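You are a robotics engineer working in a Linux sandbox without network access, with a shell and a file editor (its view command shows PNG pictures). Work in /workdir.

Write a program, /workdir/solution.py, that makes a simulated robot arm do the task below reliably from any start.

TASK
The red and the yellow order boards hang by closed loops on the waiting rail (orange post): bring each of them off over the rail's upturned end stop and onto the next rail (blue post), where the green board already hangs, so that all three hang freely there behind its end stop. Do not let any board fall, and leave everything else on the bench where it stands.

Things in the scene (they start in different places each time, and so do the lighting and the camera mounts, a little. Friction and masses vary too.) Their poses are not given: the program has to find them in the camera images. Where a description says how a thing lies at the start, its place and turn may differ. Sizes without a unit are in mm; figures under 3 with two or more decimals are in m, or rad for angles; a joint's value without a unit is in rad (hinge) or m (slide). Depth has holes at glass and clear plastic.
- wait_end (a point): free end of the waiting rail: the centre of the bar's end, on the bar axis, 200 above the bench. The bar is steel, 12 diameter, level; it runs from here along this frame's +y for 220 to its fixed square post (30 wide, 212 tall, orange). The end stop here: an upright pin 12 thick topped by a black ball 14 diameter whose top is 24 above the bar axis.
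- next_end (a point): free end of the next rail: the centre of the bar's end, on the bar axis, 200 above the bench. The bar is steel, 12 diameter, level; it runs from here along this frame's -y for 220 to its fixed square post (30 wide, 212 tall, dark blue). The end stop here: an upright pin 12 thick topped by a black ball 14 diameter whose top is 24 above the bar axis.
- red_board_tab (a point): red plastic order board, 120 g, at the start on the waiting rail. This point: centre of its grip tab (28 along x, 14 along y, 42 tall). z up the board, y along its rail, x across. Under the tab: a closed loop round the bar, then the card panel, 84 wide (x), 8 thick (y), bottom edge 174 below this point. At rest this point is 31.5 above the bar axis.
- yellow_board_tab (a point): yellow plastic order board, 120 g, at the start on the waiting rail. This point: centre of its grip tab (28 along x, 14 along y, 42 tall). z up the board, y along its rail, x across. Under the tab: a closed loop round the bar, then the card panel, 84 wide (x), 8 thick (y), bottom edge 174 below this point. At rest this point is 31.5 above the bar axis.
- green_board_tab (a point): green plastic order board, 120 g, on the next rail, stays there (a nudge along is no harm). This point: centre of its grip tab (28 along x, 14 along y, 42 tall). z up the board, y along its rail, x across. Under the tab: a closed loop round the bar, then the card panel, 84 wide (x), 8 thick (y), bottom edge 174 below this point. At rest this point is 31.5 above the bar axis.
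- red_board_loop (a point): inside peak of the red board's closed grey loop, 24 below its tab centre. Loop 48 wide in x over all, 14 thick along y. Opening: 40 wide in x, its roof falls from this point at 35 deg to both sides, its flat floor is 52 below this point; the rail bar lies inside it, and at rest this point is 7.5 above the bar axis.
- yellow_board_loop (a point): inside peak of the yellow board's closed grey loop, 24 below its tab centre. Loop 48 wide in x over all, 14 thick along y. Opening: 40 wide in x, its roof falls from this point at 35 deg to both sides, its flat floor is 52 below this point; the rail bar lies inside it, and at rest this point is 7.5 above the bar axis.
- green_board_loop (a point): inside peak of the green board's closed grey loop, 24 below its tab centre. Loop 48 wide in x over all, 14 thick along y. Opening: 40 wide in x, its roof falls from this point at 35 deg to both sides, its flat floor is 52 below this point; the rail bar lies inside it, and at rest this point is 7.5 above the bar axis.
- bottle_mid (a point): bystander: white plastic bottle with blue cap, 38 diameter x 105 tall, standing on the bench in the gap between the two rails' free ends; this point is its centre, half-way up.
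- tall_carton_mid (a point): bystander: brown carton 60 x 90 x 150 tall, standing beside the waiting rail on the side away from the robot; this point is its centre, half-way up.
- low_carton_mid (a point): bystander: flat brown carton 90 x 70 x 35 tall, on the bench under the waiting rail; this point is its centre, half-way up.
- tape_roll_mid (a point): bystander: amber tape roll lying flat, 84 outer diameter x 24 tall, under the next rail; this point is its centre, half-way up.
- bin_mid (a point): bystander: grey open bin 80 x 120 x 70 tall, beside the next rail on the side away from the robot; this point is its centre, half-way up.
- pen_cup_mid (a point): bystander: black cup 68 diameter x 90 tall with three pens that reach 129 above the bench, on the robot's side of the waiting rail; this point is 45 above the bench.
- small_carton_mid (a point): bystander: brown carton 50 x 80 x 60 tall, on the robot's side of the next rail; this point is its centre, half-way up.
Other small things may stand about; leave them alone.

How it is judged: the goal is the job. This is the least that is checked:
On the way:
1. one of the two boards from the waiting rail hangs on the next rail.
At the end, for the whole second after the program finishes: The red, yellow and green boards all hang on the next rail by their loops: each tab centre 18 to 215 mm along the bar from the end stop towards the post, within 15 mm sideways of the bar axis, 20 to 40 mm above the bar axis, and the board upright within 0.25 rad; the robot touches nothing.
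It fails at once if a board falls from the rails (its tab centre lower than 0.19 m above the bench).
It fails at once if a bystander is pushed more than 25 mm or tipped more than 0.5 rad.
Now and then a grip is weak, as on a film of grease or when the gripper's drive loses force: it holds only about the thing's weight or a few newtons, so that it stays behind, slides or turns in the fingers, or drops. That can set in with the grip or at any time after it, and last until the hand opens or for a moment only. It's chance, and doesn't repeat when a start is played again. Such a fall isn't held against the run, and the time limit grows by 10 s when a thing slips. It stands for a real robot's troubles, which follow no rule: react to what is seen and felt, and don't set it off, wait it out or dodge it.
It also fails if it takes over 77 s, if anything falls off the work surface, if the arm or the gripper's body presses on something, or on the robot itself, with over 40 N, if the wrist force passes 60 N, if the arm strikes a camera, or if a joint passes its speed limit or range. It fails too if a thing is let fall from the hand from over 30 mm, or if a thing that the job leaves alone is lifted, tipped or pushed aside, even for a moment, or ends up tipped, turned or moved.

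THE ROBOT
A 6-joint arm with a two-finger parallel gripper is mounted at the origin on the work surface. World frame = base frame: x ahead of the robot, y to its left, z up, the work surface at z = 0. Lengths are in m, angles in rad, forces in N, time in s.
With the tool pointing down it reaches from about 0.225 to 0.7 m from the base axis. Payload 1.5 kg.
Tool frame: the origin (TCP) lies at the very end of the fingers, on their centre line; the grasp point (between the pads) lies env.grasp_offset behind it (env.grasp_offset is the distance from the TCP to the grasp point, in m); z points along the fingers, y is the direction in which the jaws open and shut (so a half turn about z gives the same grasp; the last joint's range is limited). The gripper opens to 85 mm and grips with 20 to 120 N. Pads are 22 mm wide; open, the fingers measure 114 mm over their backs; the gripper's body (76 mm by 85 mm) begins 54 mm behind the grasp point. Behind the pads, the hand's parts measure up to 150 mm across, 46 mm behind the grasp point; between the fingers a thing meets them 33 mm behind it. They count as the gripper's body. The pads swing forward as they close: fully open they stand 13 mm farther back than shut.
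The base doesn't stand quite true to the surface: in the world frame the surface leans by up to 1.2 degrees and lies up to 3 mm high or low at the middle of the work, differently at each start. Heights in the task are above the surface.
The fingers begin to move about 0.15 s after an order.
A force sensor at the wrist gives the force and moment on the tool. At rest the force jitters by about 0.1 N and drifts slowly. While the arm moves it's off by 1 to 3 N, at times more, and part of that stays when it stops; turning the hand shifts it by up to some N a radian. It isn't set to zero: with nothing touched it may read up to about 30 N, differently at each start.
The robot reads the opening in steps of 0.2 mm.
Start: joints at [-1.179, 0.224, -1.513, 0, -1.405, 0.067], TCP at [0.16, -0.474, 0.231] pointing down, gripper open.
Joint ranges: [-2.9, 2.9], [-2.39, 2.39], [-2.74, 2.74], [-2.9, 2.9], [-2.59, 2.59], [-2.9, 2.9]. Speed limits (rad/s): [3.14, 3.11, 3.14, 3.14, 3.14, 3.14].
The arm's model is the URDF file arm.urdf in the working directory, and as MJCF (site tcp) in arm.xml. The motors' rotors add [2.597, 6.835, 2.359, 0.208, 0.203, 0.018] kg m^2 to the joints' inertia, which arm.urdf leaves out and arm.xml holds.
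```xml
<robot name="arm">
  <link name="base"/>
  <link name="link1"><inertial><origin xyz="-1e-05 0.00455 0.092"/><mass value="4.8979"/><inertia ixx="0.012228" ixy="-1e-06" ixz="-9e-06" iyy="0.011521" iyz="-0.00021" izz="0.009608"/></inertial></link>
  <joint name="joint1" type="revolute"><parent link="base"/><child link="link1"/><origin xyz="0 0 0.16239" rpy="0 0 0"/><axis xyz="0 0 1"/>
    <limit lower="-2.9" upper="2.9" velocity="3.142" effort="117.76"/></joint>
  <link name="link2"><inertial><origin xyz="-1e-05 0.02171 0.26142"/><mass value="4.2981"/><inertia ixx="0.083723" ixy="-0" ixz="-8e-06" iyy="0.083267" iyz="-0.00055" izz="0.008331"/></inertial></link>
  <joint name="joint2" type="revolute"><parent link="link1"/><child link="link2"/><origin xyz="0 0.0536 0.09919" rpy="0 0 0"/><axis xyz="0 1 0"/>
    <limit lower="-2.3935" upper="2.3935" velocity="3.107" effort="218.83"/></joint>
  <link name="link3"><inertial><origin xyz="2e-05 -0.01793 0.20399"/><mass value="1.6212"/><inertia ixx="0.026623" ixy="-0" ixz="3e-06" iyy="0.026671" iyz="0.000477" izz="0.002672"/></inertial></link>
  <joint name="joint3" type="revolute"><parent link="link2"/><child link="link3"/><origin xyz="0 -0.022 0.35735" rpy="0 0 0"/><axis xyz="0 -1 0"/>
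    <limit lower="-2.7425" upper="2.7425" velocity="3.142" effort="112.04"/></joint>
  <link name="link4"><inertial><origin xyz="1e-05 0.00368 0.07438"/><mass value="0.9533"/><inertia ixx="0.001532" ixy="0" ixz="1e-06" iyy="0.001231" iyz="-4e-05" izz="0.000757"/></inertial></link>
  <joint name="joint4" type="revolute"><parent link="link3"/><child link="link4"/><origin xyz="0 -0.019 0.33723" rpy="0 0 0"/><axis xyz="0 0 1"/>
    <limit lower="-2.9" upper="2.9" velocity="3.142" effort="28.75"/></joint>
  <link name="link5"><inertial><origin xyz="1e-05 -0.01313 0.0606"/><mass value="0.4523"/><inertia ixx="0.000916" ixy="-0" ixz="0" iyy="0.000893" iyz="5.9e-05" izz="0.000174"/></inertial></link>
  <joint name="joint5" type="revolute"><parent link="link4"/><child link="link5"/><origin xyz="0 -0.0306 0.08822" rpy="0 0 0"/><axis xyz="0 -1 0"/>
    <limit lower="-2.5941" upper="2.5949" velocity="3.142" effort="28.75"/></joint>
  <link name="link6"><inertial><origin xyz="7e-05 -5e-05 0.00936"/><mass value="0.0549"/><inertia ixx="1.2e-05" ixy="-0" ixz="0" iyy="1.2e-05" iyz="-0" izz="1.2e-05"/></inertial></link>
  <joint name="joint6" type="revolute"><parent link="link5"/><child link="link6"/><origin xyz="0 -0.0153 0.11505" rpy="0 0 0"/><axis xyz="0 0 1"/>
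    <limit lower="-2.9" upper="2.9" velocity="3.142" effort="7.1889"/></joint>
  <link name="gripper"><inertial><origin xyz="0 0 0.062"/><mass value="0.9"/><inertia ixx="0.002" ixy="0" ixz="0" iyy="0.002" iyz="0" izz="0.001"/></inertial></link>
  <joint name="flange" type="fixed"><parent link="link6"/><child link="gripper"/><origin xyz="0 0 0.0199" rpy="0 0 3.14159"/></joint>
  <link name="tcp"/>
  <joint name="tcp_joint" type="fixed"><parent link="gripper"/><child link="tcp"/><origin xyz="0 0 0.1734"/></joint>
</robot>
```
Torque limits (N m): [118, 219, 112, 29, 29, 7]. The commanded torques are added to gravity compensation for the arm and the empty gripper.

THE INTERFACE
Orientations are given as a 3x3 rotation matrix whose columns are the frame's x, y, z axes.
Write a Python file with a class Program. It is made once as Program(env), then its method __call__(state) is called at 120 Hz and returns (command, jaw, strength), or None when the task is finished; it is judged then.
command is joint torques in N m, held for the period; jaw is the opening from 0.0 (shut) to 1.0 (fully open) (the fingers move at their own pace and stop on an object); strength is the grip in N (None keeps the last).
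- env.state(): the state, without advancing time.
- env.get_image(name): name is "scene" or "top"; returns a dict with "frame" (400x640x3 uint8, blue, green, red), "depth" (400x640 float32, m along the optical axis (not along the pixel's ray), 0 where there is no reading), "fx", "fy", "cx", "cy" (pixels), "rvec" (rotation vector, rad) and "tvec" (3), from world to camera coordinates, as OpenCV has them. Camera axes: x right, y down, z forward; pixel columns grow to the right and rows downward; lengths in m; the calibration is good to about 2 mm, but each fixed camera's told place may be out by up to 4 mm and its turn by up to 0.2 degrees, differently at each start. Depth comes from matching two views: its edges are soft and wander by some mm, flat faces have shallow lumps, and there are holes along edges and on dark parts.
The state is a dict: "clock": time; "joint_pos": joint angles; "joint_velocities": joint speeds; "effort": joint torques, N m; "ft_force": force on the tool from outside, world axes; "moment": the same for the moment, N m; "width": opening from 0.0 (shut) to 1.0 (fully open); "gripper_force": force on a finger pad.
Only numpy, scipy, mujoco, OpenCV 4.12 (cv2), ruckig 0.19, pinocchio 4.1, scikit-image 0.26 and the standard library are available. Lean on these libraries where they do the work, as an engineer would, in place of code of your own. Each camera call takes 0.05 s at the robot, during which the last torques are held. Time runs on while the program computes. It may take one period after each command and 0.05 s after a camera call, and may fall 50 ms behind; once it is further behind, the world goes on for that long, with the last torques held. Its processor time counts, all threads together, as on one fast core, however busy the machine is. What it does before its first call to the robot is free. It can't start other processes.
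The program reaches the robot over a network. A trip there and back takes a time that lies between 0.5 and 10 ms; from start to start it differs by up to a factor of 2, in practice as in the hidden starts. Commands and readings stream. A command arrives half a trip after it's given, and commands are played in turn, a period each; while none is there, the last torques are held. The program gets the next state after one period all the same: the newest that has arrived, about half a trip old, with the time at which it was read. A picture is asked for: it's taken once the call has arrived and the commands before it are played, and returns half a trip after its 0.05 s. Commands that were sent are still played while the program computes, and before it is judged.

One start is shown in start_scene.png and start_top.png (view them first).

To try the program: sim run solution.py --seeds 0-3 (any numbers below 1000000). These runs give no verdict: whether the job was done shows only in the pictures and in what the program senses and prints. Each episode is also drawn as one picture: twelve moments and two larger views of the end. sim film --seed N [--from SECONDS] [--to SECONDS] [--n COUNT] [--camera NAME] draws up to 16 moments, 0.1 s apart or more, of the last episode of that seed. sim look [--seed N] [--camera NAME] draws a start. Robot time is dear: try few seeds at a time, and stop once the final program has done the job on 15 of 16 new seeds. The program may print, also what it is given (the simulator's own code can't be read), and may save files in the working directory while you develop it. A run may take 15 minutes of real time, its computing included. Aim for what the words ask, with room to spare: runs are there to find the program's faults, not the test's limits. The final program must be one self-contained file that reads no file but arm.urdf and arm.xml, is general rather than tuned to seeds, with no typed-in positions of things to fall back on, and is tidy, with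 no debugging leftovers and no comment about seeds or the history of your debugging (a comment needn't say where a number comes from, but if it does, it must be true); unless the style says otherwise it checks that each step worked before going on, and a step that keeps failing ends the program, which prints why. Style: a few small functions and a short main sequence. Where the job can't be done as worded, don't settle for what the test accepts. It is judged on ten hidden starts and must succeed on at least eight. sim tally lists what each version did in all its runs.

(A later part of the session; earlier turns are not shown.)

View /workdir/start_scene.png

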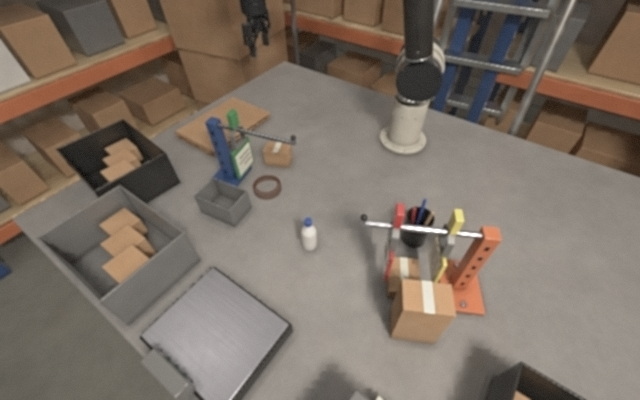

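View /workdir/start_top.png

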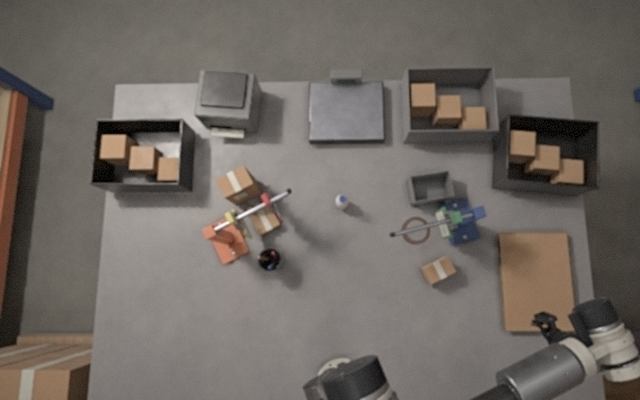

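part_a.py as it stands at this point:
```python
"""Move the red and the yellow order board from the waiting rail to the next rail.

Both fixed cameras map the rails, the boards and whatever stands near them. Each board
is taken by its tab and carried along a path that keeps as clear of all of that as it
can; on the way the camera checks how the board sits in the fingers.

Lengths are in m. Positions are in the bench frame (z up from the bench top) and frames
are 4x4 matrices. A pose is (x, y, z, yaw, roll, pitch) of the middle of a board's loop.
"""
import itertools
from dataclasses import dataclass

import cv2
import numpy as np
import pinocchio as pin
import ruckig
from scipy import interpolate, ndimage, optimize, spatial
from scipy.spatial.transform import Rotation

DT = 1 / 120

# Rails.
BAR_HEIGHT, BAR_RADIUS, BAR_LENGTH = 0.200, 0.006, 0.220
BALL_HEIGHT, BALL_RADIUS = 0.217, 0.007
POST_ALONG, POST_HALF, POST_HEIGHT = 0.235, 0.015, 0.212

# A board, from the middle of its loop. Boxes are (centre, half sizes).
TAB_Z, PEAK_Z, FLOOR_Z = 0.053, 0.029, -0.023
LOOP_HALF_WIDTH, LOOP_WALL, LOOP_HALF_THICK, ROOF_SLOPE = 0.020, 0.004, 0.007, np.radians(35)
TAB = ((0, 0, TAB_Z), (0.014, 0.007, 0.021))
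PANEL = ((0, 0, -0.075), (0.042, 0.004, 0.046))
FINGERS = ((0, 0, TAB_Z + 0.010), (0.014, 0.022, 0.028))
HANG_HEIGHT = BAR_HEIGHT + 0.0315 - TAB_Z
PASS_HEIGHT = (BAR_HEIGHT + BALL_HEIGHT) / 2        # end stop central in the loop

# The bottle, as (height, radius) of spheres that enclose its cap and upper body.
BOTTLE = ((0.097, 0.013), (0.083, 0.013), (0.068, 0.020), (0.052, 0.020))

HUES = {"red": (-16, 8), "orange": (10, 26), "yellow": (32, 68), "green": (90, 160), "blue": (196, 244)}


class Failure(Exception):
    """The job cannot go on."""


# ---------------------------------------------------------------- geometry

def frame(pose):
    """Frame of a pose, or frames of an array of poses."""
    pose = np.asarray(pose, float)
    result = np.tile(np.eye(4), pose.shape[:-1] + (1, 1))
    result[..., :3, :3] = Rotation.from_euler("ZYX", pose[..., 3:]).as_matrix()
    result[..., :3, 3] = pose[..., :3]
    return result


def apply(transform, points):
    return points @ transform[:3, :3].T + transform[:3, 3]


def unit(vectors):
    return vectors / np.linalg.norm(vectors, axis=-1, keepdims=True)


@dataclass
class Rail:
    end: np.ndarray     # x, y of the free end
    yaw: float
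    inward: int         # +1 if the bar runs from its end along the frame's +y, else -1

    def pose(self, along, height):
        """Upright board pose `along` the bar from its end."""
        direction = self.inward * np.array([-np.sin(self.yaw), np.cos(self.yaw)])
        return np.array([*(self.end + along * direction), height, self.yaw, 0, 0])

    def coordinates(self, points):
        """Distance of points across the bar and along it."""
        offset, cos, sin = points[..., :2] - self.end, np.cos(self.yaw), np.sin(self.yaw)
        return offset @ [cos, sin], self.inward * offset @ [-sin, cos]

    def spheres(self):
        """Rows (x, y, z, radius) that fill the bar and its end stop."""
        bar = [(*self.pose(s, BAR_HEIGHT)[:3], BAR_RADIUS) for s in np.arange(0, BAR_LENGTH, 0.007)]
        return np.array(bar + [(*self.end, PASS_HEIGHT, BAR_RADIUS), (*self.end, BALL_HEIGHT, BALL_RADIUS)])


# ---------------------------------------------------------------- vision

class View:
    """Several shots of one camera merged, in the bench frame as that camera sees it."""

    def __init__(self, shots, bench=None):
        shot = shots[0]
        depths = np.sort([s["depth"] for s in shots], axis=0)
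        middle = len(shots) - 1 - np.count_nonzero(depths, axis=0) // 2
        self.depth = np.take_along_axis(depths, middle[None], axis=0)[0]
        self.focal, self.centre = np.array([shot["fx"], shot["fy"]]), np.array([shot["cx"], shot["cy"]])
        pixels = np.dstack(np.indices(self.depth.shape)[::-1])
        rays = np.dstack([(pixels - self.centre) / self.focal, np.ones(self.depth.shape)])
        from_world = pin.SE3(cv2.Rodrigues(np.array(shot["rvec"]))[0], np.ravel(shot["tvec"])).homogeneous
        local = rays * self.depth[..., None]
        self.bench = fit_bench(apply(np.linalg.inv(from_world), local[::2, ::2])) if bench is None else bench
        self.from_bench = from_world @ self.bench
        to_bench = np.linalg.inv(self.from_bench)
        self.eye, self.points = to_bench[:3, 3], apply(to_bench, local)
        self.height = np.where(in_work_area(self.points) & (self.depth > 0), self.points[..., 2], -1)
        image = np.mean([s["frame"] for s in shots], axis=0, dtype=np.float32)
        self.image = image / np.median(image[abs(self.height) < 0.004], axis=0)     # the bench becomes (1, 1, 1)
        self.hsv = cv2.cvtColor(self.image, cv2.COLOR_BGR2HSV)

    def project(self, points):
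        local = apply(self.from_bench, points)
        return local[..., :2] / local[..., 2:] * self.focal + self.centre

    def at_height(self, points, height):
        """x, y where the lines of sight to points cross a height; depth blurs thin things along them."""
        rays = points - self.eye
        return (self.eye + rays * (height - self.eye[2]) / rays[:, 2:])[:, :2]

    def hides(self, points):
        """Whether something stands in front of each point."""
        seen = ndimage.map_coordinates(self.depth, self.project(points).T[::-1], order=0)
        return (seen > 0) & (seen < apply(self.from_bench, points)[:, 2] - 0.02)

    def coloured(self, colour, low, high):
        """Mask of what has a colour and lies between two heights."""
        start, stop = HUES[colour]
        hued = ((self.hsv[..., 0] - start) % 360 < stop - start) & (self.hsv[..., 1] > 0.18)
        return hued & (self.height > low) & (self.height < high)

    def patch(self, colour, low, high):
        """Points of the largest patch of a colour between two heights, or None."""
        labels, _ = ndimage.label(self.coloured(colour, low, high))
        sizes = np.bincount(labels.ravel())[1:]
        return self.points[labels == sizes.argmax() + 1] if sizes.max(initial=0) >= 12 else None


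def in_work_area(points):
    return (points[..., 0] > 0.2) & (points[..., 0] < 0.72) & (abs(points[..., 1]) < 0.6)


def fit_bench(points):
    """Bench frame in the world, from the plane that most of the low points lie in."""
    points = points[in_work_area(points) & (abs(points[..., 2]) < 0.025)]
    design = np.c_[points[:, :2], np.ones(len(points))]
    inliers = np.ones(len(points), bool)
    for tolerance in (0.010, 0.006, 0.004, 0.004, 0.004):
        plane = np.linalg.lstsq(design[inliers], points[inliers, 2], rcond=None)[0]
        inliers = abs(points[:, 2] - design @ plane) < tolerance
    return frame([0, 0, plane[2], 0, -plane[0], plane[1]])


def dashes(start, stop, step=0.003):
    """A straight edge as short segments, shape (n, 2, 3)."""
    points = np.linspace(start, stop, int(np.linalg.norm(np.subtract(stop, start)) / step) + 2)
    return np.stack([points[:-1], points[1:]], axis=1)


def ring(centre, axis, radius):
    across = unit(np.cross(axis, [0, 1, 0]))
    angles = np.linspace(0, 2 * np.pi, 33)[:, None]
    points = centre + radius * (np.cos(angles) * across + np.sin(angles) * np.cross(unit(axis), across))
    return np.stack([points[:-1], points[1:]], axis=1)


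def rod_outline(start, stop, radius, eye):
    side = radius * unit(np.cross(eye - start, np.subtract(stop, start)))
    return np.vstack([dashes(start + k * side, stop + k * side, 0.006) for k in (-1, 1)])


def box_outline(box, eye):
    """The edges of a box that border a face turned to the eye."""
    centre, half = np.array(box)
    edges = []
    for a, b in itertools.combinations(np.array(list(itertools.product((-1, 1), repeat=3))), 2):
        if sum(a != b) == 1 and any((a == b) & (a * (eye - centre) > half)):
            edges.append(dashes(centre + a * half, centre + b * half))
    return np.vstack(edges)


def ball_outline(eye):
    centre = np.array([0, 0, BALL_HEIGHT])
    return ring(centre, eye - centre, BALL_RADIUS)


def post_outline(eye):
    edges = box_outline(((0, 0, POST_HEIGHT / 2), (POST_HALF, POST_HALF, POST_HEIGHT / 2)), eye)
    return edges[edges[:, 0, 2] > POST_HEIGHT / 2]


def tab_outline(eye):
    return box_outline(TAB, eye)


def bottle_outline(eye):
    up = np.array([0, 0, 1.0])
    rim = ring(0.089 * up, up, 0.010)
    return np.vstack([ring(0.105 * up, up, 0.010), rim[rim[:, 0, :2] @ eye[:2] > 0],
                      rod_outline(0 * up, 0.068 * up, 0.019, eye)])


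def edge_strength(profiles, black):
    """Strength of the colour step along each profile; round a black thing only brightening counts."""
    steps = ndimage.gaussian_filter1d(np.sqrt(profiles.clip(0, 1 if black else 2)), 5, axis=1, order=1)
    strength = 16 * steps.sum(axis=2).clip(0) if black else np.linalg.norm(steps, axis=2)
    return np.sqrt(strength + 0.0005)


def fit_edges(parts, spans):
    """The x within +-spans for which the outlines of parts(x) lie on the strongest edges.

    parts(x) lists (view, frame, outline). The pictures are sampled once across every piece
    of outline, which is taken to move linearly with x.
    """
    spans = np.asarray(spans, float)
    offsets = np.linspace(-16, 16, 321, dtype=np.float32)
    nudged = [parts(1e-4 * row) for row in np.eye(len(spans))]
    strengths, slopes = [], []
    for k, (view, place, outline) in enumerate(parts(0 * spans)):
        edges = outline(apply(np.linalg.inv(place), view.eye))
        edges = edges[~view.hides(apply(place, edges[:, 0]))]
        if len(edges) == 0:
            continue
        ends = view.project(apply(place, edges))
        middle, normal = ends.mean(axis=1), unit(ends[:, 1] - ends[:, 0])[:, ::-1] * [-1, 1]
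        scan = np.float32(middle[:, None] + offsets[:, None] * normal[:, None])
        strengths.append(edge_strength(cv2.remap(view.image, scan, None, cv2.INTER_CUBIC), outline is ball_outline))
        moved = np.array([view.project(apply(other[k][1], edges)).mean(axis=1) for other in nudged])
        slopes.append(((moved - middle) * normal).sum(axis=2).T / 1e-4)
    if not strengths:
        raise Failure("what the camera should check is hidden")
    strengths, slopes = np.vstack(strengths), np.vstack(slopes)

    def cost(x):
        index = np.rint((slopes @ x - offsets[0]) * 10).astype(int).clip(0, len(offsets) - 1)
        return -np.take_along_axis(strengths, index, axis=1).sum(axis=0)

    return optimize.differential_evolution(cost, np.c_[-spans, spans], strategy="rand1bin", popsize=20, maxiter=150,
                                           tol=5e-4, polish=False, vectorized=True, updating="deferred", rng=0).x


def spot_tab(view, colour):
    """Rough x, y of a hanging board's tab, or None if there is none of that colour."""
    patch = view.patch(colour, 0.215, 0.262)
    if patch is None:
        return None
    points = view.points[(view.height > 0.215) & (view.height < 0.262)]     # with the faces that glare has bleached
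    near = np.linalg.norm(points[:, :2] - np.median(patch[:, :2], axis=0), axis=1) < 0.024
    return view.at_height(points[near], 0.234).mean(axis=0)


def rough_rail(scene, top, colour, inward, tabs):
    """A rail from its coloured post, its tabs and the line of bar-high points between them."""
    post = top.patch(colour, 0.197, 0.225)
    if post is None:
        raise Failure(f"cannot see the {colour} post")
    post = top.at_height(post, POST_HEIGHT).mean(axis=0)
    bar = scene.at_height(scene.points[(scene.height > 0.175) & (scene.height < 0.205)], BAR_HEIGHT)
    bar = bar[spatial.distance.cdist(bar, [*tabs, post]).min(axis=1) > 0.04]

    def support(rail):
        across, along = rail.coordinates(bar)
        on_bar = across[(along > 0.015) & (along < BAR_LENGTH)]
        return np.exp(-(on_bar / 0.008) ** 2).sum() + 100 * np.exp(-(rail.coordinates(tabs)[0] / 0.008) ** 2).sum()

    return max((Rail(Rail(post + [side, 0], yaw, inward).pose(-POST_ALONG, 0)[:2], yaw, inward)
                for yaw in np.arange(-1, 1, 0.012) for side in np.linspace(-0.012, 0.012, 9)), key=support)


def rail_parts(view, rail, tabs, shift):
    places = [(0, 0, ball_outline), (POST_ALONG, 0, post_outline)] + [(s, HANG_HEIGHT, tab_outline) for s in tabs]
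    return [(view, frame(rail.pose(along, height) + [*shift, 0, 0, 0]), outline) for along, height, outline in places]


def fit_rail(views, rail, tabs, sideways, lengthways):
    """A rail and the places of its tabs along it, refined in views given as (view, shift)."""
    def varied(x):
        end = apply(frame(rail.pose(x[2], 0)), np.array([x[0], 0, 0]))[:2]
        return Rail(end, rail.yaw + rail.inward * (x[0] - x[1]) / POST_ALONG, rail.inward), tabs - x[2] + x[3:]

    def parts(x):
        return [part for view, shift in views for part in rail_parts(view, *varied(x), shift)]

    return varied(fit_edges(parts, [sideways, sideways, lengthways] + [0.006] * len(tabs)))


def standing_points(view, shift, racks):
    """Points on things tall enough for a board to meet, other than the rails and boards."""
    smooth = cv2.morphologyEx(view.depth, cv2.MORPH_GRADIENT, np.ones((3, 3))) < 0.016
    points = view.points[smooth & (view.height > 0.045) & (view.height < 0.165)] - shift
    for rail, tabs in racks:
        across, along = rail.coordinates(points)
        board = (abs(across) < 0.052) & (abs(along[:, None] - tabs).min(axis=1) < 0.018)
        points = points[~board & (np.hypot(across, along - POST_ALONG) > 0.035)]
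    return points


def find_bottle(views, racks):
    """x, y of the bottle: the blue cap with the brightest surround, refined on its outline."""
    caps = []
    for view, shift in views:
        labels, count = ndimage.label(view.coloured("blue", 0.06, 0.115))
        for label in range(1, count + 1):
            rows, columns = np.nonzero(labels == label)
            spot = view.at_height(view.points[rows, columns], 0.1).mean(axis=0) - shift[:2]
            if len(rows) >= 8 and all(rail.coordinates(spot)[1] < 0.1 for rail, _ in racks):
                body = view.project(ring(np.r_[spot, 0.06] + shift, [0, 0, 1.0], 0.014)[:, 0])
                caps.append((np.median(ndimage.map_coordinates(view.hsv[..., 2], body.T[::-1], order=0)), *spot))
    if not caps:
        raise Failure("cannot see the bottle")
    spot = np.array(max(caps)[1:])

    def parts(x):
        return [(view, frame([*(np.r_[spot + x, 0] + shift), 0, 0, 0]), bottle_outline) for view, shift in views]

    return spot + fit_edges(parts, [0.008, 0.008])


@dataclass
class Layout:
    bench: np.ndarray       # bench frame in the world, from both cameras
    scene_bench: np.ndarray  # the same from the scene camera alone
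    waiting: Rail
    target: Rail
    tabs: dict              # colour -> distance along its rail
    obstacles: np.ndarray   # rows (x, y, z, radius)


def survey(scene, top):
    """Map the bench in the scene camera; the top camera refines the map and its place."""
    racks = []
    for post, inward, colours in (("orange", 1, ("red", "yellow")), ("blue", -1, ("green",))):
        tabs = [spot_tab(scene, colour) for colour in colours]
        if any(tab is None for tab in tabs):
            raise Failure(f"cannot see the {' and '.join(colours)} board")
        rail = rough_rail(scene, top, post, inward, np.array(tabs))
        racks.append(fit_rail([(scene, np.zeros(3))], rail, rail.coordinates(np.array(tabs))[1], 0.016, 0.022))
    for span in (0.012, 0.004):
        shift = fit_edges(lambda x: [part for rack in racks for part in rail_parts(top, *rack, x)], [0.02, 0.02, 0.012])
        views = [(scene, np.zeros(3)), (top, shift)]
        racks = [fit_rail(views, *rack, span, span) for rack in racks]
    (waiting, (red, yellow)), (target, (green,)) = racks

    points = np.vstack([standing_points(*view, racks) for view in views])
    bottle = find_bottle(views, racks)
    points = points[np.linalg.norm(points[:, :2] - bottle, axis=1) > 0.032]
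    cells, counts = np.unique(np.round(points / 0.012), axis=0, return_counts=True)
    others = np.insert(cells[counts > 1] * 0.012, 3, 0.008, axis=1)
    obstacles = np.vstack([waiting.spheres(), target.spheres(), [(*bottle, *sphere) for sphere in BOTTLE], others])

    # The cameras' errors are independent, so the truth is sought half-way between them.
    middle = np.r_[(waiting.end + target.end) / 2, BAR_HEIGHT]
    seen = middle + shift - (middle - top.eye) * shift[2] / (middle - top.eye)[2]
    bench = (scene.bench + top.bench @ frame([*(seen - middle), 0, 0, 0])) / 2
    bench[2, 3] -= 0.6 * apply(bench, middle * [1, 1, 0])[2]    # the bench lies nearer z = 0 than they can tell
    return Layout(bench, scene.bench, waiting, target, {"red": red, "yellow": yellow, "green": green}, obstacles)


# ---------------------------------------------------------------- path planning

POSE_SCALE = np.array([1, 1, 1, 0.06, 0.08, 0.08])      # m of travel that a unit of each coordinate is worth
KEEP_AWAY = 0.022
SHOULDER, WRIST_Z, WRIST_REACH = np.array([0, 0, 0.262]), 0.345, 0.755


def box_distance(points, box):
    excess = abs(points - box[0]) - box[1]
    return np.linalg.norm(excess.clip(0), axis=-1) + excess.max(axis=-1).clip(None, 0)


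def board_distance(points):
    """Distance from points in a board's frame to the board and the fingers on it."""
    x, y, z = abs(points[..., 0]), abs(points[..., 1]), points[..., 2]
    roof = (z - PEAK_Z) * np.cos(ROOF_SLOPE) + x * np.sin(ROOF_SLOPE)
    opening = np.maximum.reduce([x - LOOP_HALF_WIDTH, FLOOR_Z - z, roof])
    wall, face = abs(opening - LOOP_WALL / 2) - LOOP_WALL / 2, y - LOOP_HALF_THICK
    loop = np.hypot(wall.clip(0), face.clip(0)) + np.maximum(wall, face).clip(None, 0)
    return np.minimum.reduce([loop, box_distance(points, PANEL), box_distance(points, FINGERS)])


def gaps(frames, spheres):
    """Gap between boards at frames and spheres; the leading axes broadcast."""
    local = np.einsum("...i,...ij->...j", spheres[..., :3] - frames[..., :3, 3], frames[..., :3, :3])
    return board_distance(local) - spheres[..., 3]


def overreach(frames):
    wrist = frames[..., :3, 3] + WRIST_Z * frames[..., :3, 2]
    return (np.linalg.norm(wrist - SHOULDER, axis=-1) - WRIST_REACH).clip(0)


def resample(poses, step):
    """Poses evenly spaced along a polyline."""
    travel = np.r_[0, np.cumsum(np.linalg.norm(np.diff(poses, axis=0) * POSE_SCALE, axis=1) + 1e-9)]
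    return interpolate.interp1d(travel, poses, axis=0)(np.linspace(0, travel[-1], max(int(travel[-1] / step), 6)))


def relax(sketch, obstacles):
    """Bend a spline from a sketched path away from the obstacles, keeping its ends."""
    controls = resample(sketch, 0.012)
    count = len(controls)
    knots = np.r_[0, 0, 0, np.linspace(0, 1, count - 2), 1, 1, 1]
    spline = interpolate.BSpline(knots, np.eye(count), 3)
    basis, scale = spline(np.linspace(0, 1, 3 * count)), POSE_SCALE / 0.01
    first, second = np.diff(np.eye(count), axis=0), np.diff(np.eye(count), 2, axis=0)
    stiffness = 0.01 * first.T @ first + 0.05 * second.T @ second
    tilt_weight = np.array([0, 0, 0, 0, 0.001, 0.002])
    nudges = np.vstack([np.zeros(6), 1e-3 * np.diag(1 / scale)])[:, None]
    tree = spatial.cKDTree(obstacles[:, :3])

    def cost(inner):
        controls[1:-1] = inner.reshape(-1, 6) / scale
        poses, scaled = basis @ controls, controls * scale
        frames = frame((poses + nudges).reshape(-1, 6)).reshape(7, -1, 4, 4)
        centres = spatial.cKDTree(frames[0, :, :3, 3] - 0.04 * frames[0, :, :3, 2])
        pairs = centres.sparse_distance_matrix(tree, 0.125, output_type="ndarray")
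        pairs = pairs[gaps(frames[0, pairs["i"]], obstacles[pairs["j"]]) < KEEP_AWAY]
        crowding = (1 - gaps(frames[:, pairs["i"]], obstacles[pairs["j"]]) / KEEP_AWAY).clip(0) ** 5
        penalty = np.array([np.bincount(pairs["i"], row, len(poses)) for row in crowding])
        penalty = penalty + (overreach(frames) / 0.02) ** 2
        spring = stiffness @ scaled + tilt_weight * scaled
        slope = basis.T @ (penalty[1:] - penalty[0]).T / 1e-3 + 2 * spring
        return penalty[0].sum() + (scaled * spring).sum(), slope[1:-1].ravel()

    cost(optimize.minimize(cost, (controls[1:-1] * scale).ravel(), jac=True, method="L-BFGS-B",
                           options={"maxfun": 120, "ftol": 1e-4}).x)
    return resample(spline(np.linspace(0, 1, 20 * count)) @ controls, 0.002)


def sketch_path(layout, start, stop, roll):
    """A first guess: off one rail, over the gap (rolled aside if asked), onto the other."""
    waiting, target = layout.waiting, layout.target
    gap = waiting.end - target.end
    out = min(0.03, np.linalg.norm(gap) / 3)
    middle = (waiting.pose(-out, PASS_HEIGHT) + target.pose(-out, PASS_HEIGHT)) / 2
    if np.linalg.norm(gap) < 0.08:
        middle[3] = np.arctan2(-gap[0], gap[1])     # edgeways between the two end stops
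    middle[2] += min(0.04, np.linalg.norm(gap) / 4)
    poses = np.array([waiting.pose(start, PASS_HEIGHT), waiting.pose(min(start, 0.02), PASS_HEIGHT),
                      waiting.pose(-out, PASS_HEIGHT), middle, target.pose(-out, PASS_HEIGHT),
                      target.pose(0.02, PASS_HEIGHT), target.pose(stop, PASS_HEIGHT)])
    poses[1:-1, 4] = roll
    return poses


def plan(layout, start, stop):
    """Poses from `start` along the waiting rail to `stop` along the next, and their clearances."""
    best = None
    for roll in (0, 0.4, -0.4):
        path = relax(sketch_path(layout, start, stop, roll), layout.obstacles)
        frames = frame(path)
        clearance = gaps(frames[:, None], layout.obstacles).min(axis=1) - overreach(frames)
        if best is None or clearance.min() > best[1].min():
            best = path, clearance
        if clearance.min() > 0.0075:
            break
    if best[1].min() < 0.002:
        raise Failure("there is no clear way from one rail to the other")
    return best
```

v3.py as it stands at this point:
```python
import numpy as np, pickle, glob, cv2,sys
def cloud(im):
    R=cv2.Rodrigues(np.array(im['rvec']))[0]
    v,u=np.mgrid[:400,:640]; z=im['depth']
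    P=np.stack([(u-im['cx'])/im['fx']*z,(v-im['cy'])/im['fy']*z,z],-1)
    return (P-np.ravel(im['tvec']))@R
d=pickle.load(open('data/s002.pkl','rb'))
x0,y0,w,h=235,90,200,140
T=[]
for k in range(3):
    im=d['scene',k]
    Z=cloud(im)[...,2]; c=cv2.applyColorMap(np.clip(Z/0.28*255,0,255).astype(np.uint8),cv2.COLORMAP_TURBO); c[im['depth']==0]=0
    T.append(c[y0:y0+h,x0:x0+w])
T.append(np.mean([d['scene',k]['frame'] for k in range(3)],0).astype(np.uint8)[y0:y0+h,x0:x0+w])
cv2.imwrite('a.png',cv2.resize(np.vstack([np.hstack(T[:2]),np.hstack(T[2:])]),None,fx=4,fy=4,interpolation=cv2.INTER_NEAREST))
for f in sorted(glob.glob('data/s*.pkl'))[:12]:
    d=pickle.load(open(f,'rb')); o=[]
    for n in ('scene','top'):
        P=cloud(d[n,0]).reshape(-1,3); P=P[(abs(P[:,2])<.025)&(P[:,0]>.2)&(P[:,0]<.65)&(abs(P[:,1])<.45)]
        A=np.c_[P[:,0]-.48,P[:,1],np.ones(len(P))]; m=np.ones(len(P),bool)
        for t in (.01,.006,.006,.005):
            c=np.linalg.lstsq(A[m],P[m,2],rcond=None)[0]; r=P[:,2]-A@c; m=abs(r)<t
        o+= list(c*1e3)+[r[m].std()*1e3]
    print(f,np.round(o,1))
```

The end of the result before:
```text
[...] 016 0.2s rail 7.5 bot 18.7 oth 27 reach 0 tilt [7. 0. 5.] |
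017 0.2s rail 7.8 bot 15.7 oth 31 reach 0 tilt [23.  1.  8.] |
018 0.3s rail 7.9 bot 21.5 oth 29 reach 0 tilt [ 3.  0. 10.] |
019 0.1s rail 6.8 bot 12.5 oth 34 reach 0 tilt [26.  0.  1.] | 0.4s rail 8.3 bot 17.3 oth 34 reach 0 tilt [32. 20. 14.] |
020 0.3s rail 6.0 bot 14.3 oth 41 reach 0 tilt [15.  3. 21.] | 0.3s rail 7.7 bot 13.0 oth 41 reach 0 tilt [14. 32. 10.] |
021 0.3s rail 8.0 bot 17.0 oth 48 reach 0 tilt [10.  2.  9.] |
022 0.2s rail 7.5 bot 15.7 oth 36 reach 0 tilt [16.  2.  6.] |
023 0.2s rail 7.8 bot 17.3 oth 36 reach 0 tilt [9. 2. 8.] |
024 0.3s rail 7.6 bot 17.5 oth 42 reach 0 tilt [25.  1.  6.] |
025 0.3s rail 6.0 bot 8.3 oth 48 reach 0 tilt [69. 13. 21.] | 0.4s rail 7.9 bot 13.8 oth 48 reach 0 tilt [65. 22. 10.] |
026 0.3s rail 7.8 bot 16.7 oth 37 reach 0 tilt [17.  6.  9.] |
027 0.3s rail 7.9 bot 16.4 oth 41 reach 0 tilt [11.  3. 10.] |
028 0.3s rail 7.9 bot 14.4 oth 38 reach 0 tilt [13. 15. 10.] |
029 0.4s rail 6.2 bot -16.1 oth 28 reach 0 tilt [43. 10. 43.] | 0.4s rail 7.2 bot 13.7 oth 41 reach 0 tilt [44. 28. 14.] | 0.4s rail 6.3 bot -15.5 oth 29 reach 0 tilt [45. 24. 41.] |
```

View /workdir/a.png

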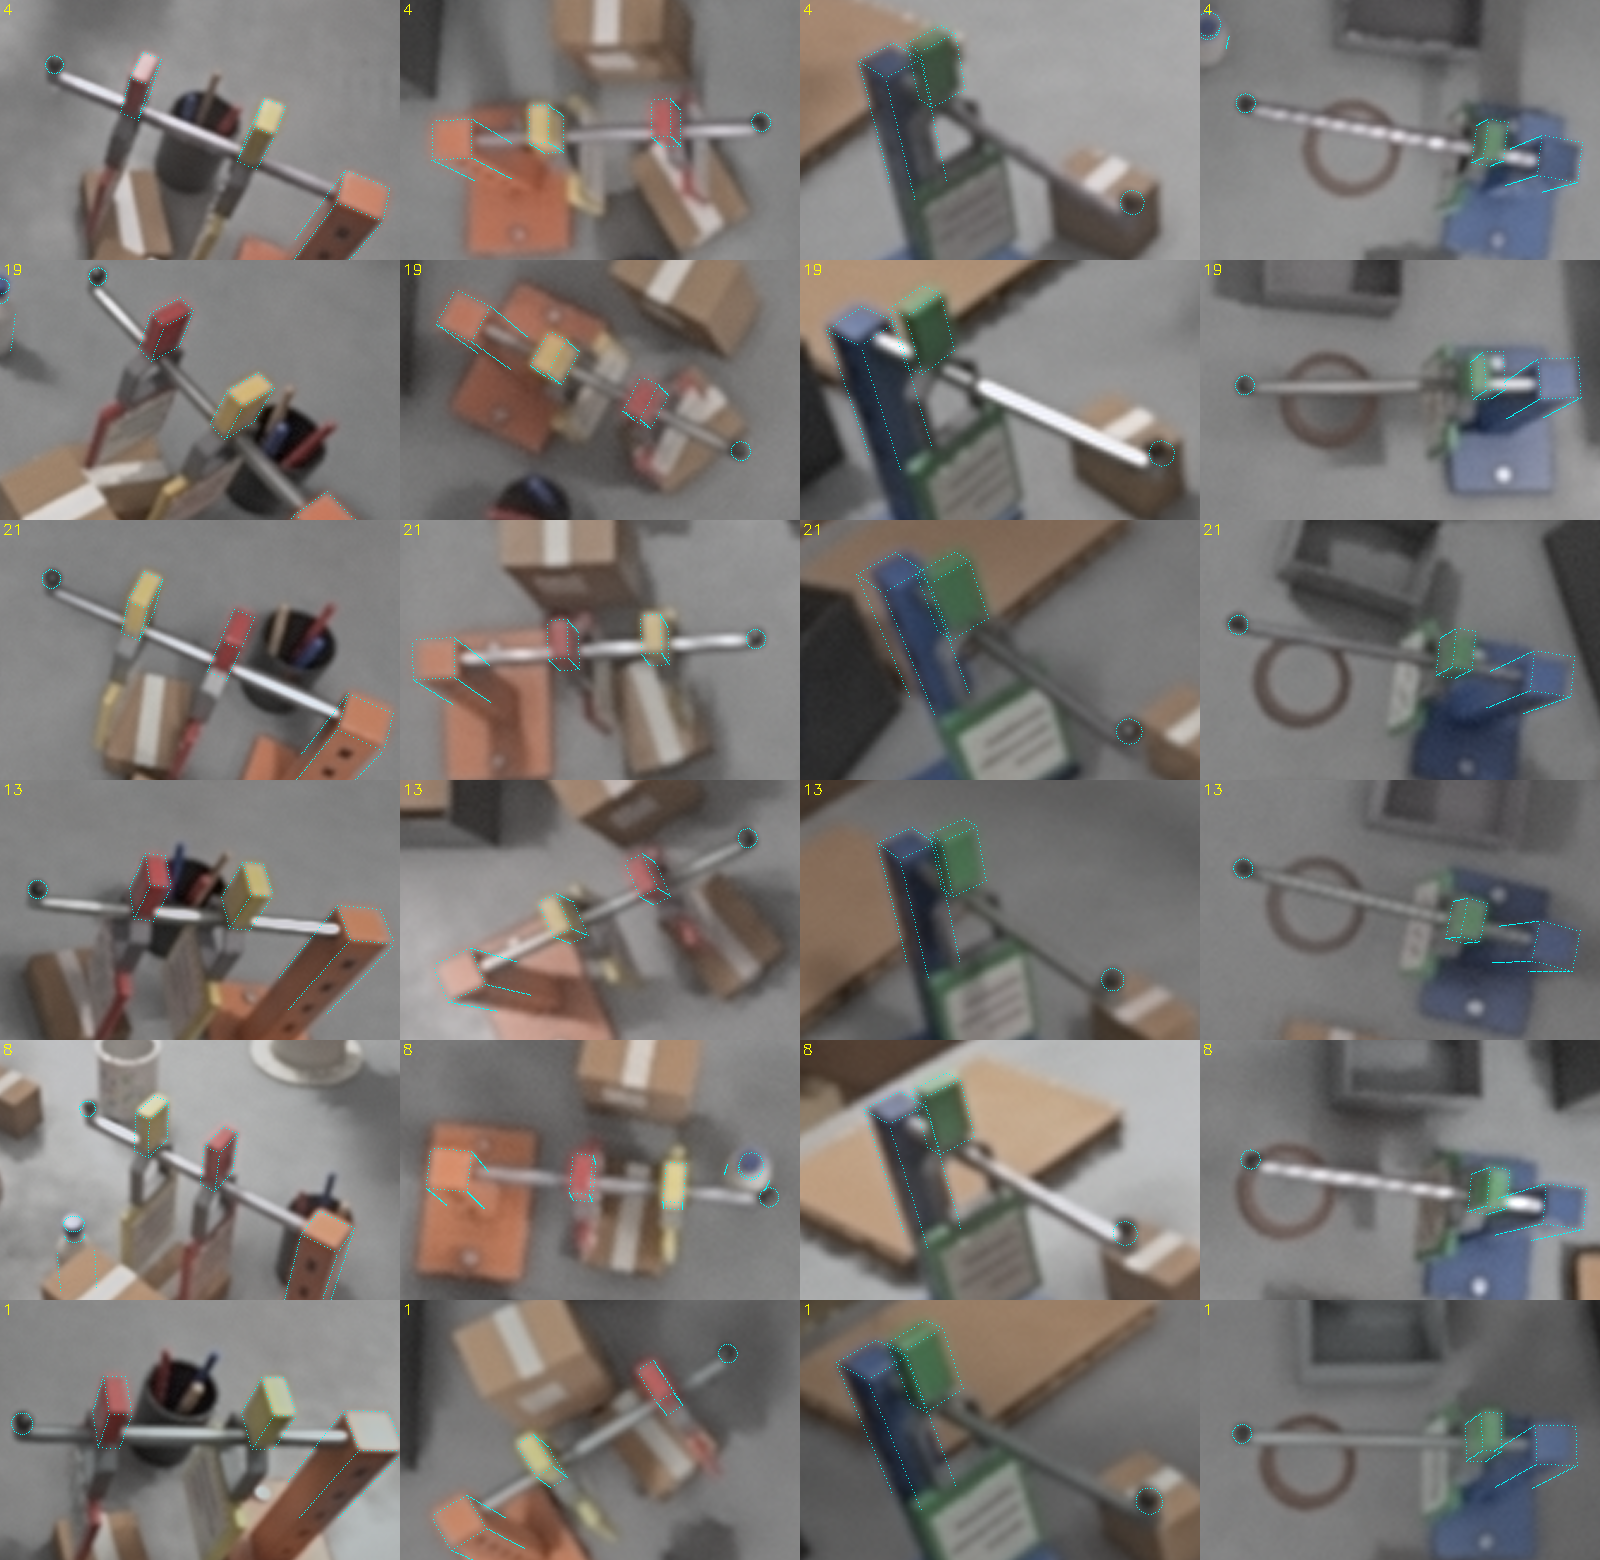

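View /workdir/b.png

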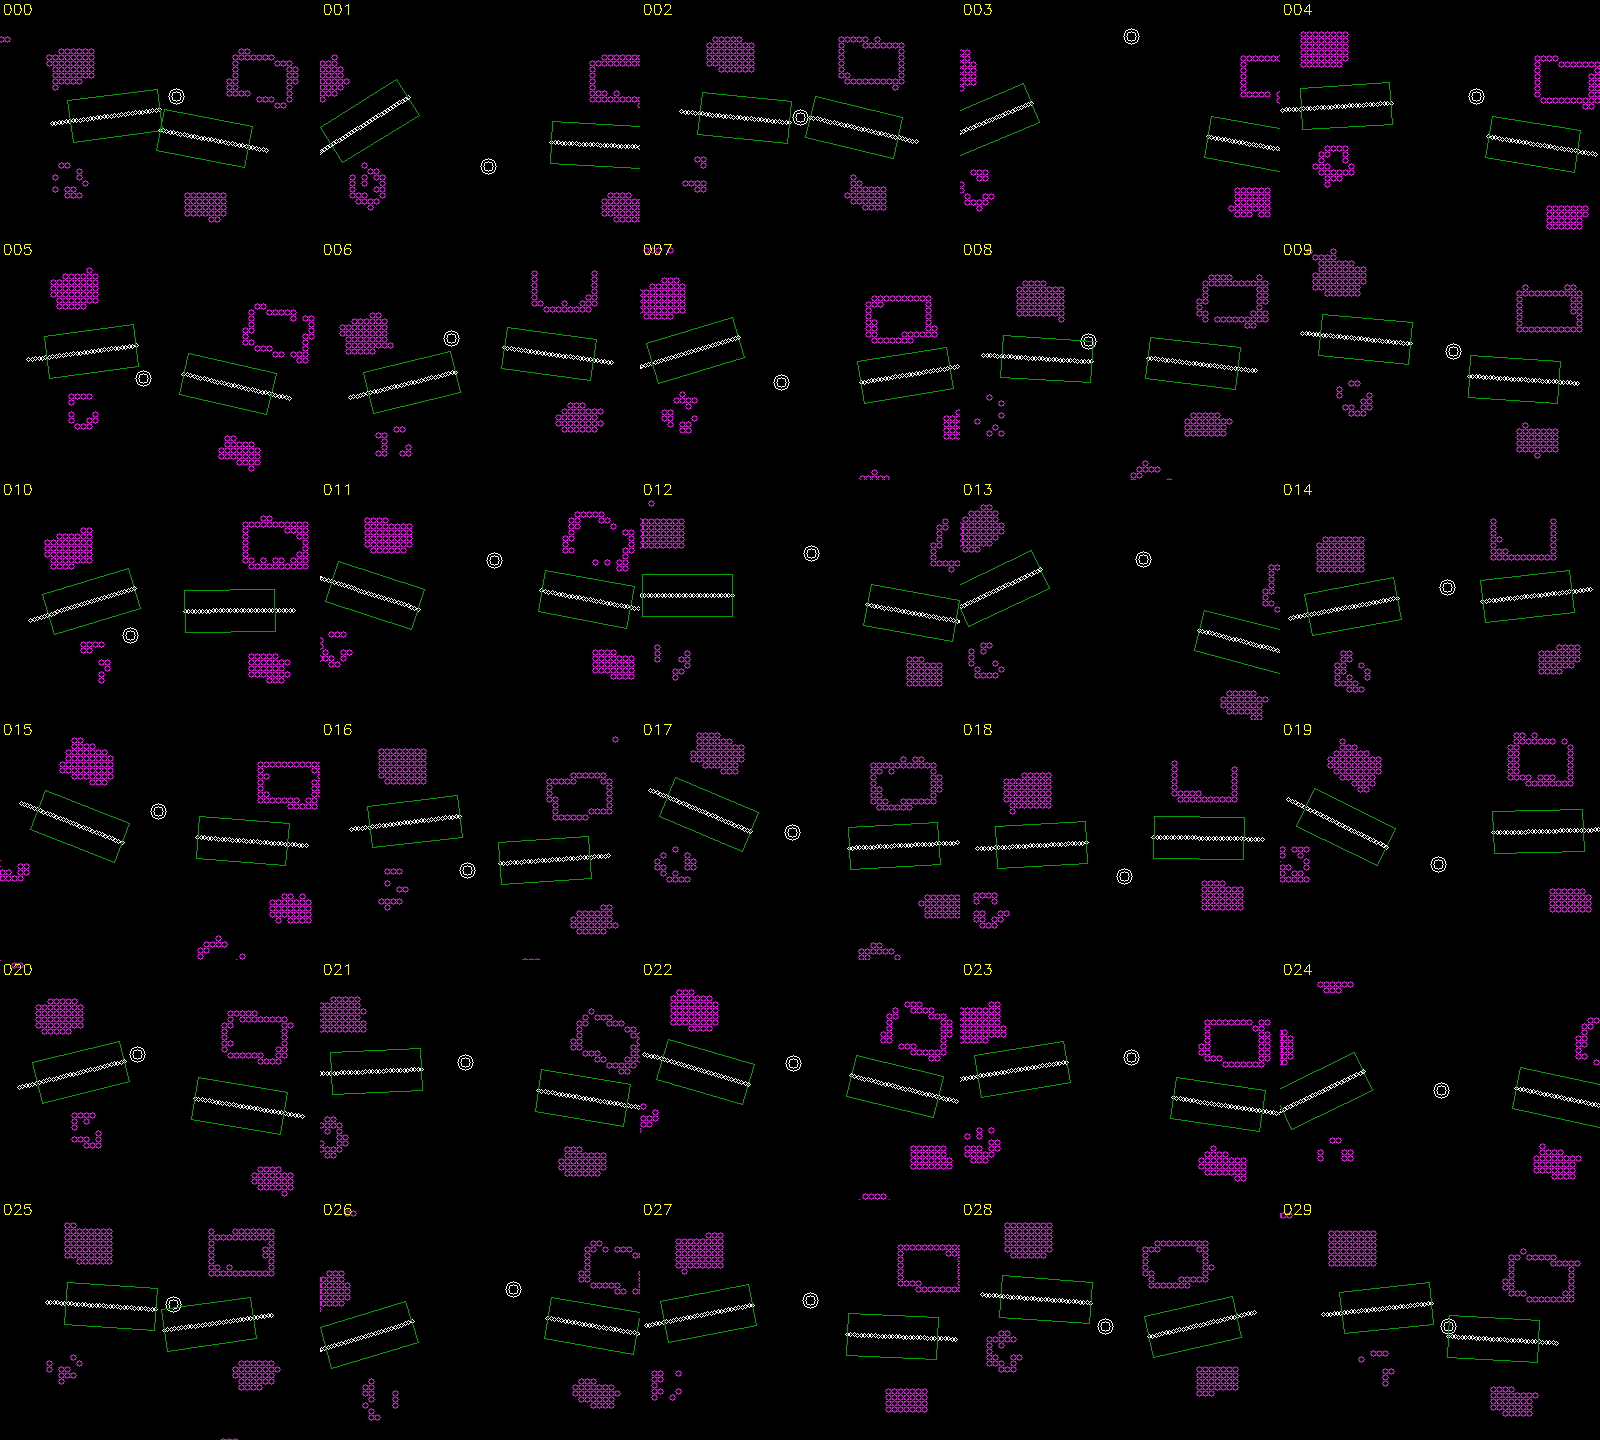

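```bash
cd /workdir; python - <<'E'
t=open('part_a.py').read()
a=t.index('def fit_rail'); b=t.index('def standing_points')
t=t[:a]+'''def fit_racks(scene, top, racks, shift, scale):
    """Both racks (a rail and its tabs' places along it) and the shift with which the top camera sees them."""
    def varied(rail, tabs, x):
        end = apply(frame(rail.pose(x[2], 0)), np.array([x[0], 0, 0]))[:2]
        return Rail(end, rail.yaw + rail.inward * (x[0] - x[1]) / POST_ALONG, rail.inward), tabs - x[2] + x[3:]

    def result(x):
        return [varied(*racks[0], x[:5]), varied(*racks[1], x[5:9])], shift + x[9:]

    def parts(x):
        new_racks, new_shift = result(x)
        return [part for rack in new_racks
                for part in rack_parts(scene, *rack, np.zeros(3)) + rack_parts(top, *rack, new_shift)]

    return result(fit_edges(parts, scale * np.array([12, 12, 20, 6, 6, 14, 12, 16, 8, 16, 16, 10]) / 1000))


'''+t[b:]
t=t.replace("def rail_parts","def rack_parts")
a=t.index('        racks.append(fit_rail'); b=t.index('    (waiting, (red, yellow))')
t=t[:a]+'''        racks.append((rail, rail.coordinates(np.array(tabs))[1]))
    shift = np.zeros(3)
    for scale in (1, 0.3):
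        racks, shift = fit_racks(scene, top, racks, shift, scale)
    views = [(scene, np.zeros(3)), (top, shift)]
'''+t[b:]
t=t.replace('''strategy="rand1bin", popsize=20, maxiter=150,
                                           tol=5e-4, polish=False, vectorized=True, updating="deferred", rng=0).x''','''strategy=STRAT, popsize=POP, maxiter=400, recombination=CR,
                                           tol=TOL, polish=False, vectorized=True, updating="deferred", rng=RNG).x''').replace("profiles.clip(0, 1 if black else 2)","profiles.clip(0, CLIP if black else 2)")
t+='\nSTRAT,POP,CR,TOL,RNG,CLIP="rand1bin",12,.7,1e-3,0,1\n'
open('part_a.py','w').write(t)
E
cat > t4.py <<'E'
import pickle,glob,time,sys
import part_a as A
from part_a import *
from multiprocessing import Pool
np.set_printoptions(suppress=True,linewidth=220,precision=1)
V=[]
for f in sorted(glob.glob('data/s*.pkl')):
    d=pickle.load(open(f,'rb')); V.append([View([d[k] for k in d if k[0]==n]) for n in ('scene','top')])
def one(a):
    i,cfg=a; A.STRAT,A.POP,A.CR,A.TOL,A.RNG,A.CLIP=cfg; t=time.process_time(); L=survey(*V[i])
    return np.r_[L.waiting.end,L.waiting.pose(.235,0)[:2],L.target.end,L.target.pose(.235,0)[:2],L.obstacles[68,:2],L.bench[:2,3],list(L.tabs.values()),time.process_time()-t]*1e3
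with Pool(4) as P:
    ref=np.array(P.map(one,[(i,("rand1bin",25,.5,2e-4,5,2)) for i in range(30)]))
    for cfg in [("rand1bin",25,.5,2e-4,6,2),("rand1bin",25,.5,2e-4,6,1),("rand1bin",10,.7,1e-3,0,2),("rand1bin",10,.3,1e-3,0,2),("best1bin",10,.3,1e-3,0,2),("best1bin",15,.7,1e-3,0,2)]:
        R=np.array(P.map(one,[(i,cfg) for i in range(30)])); D=abs(R-ref)[:,:-1]
        print(cfg,'t',R[:,-1].mean().round(),'\n  max',D.max(0),'\n  rms',np.sqrt((D**2).mean(0)),np.nonzero(D.max(1)>2.5)[0])
E
export OMP_NUM_THREADS=1 OPENBLAS_NUM_THREADS=1; python t4.py
```

```text
('rand1bin', 25, 0.5, 0.0002, 6, 2) t 4517.0 
  max [0.3 0.2 0.6 0.3 0.4 0.4 0.6 0.3 0.5 0.7 0.3 0.3 0.5 0.3 1. ] 
  rms [0.1 0.1 0.2 0.1 0.2 0.2 0.3 0.2 0.2 0.2 0.1 0.1 0.2 0.2 0.4] []
('rand1bin', 25, 0.5, 0.0002, 6, 1) t 4632.0 
  max [1.1 0.5 0.9 0.5 2.8 4.3 2.3 4.2 1.1 0.7 0.9 0.8 1.  0.6 2. ] 
  rms [0.4 0.2 0.5 0.2 0.9 1.1 0.6 1.1 0.3 0.3 0.3 0.2 0.3 0.2 0.5] [ 8 11 12 20]
('rand1bin', 10, 0.7, 0.001, 0, 2) t 874.0 
  max [0.6 0.4 0.9 0.5 0.6 0.5 1.2 0.4 0.7 0.6 0.2 0.3 1.  0.7 1.5] 
  rms [0.3 0.2 0.3 0.2 0.2 0.2 0.5 0.2 0.2 0.3 0.1 0.1 0.4 0.3 0.6] []
('rand1bin', 10, 0.3, 0.001, 0, 2) t 1180.0 
  max [0.5 0.4 1.  0.3 0.6 0.7 1.1 0.7 0.4 0.5 0.4 0.3 0.9 0.5 1.7] 
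  rms [0.2 0.1 0.4 0.2 0.3 0.3 0.4 0.3 0.2 0.2 0.1 0.1 0.3 0.3 0.6] []
('best1bin', 10, 0.3, 0.001, 0, 2) t 667.0 
  max [ 0.3  0.4  0.8  0.3  0.6  0.6  0.7  0.7  0.5  0.8  0.3  0.3  0.8  0.5 10.6] 
  rms [0.1 0.1 0.3 0.1 0.3 0.3 0.3 0.3 0.3 0.2 0.1 0.1 0.3 0.2 2. ] [22]
('best1bin', 15, 0.7, 0.001, 0, 2) t 534.0 
  max [ 0.5  0.4  0.8  0.3  0.5  1.9  0.6  1.9  0.5  0.5  0.3  0.4  0.9  0.5 11.3] 
  rms [0.2 0.2 0.3 0.2 0.2 0.4 0.3 0.4 0.3 0.2 0.1 0.1 0.4 0.3 2.1] [22]
```

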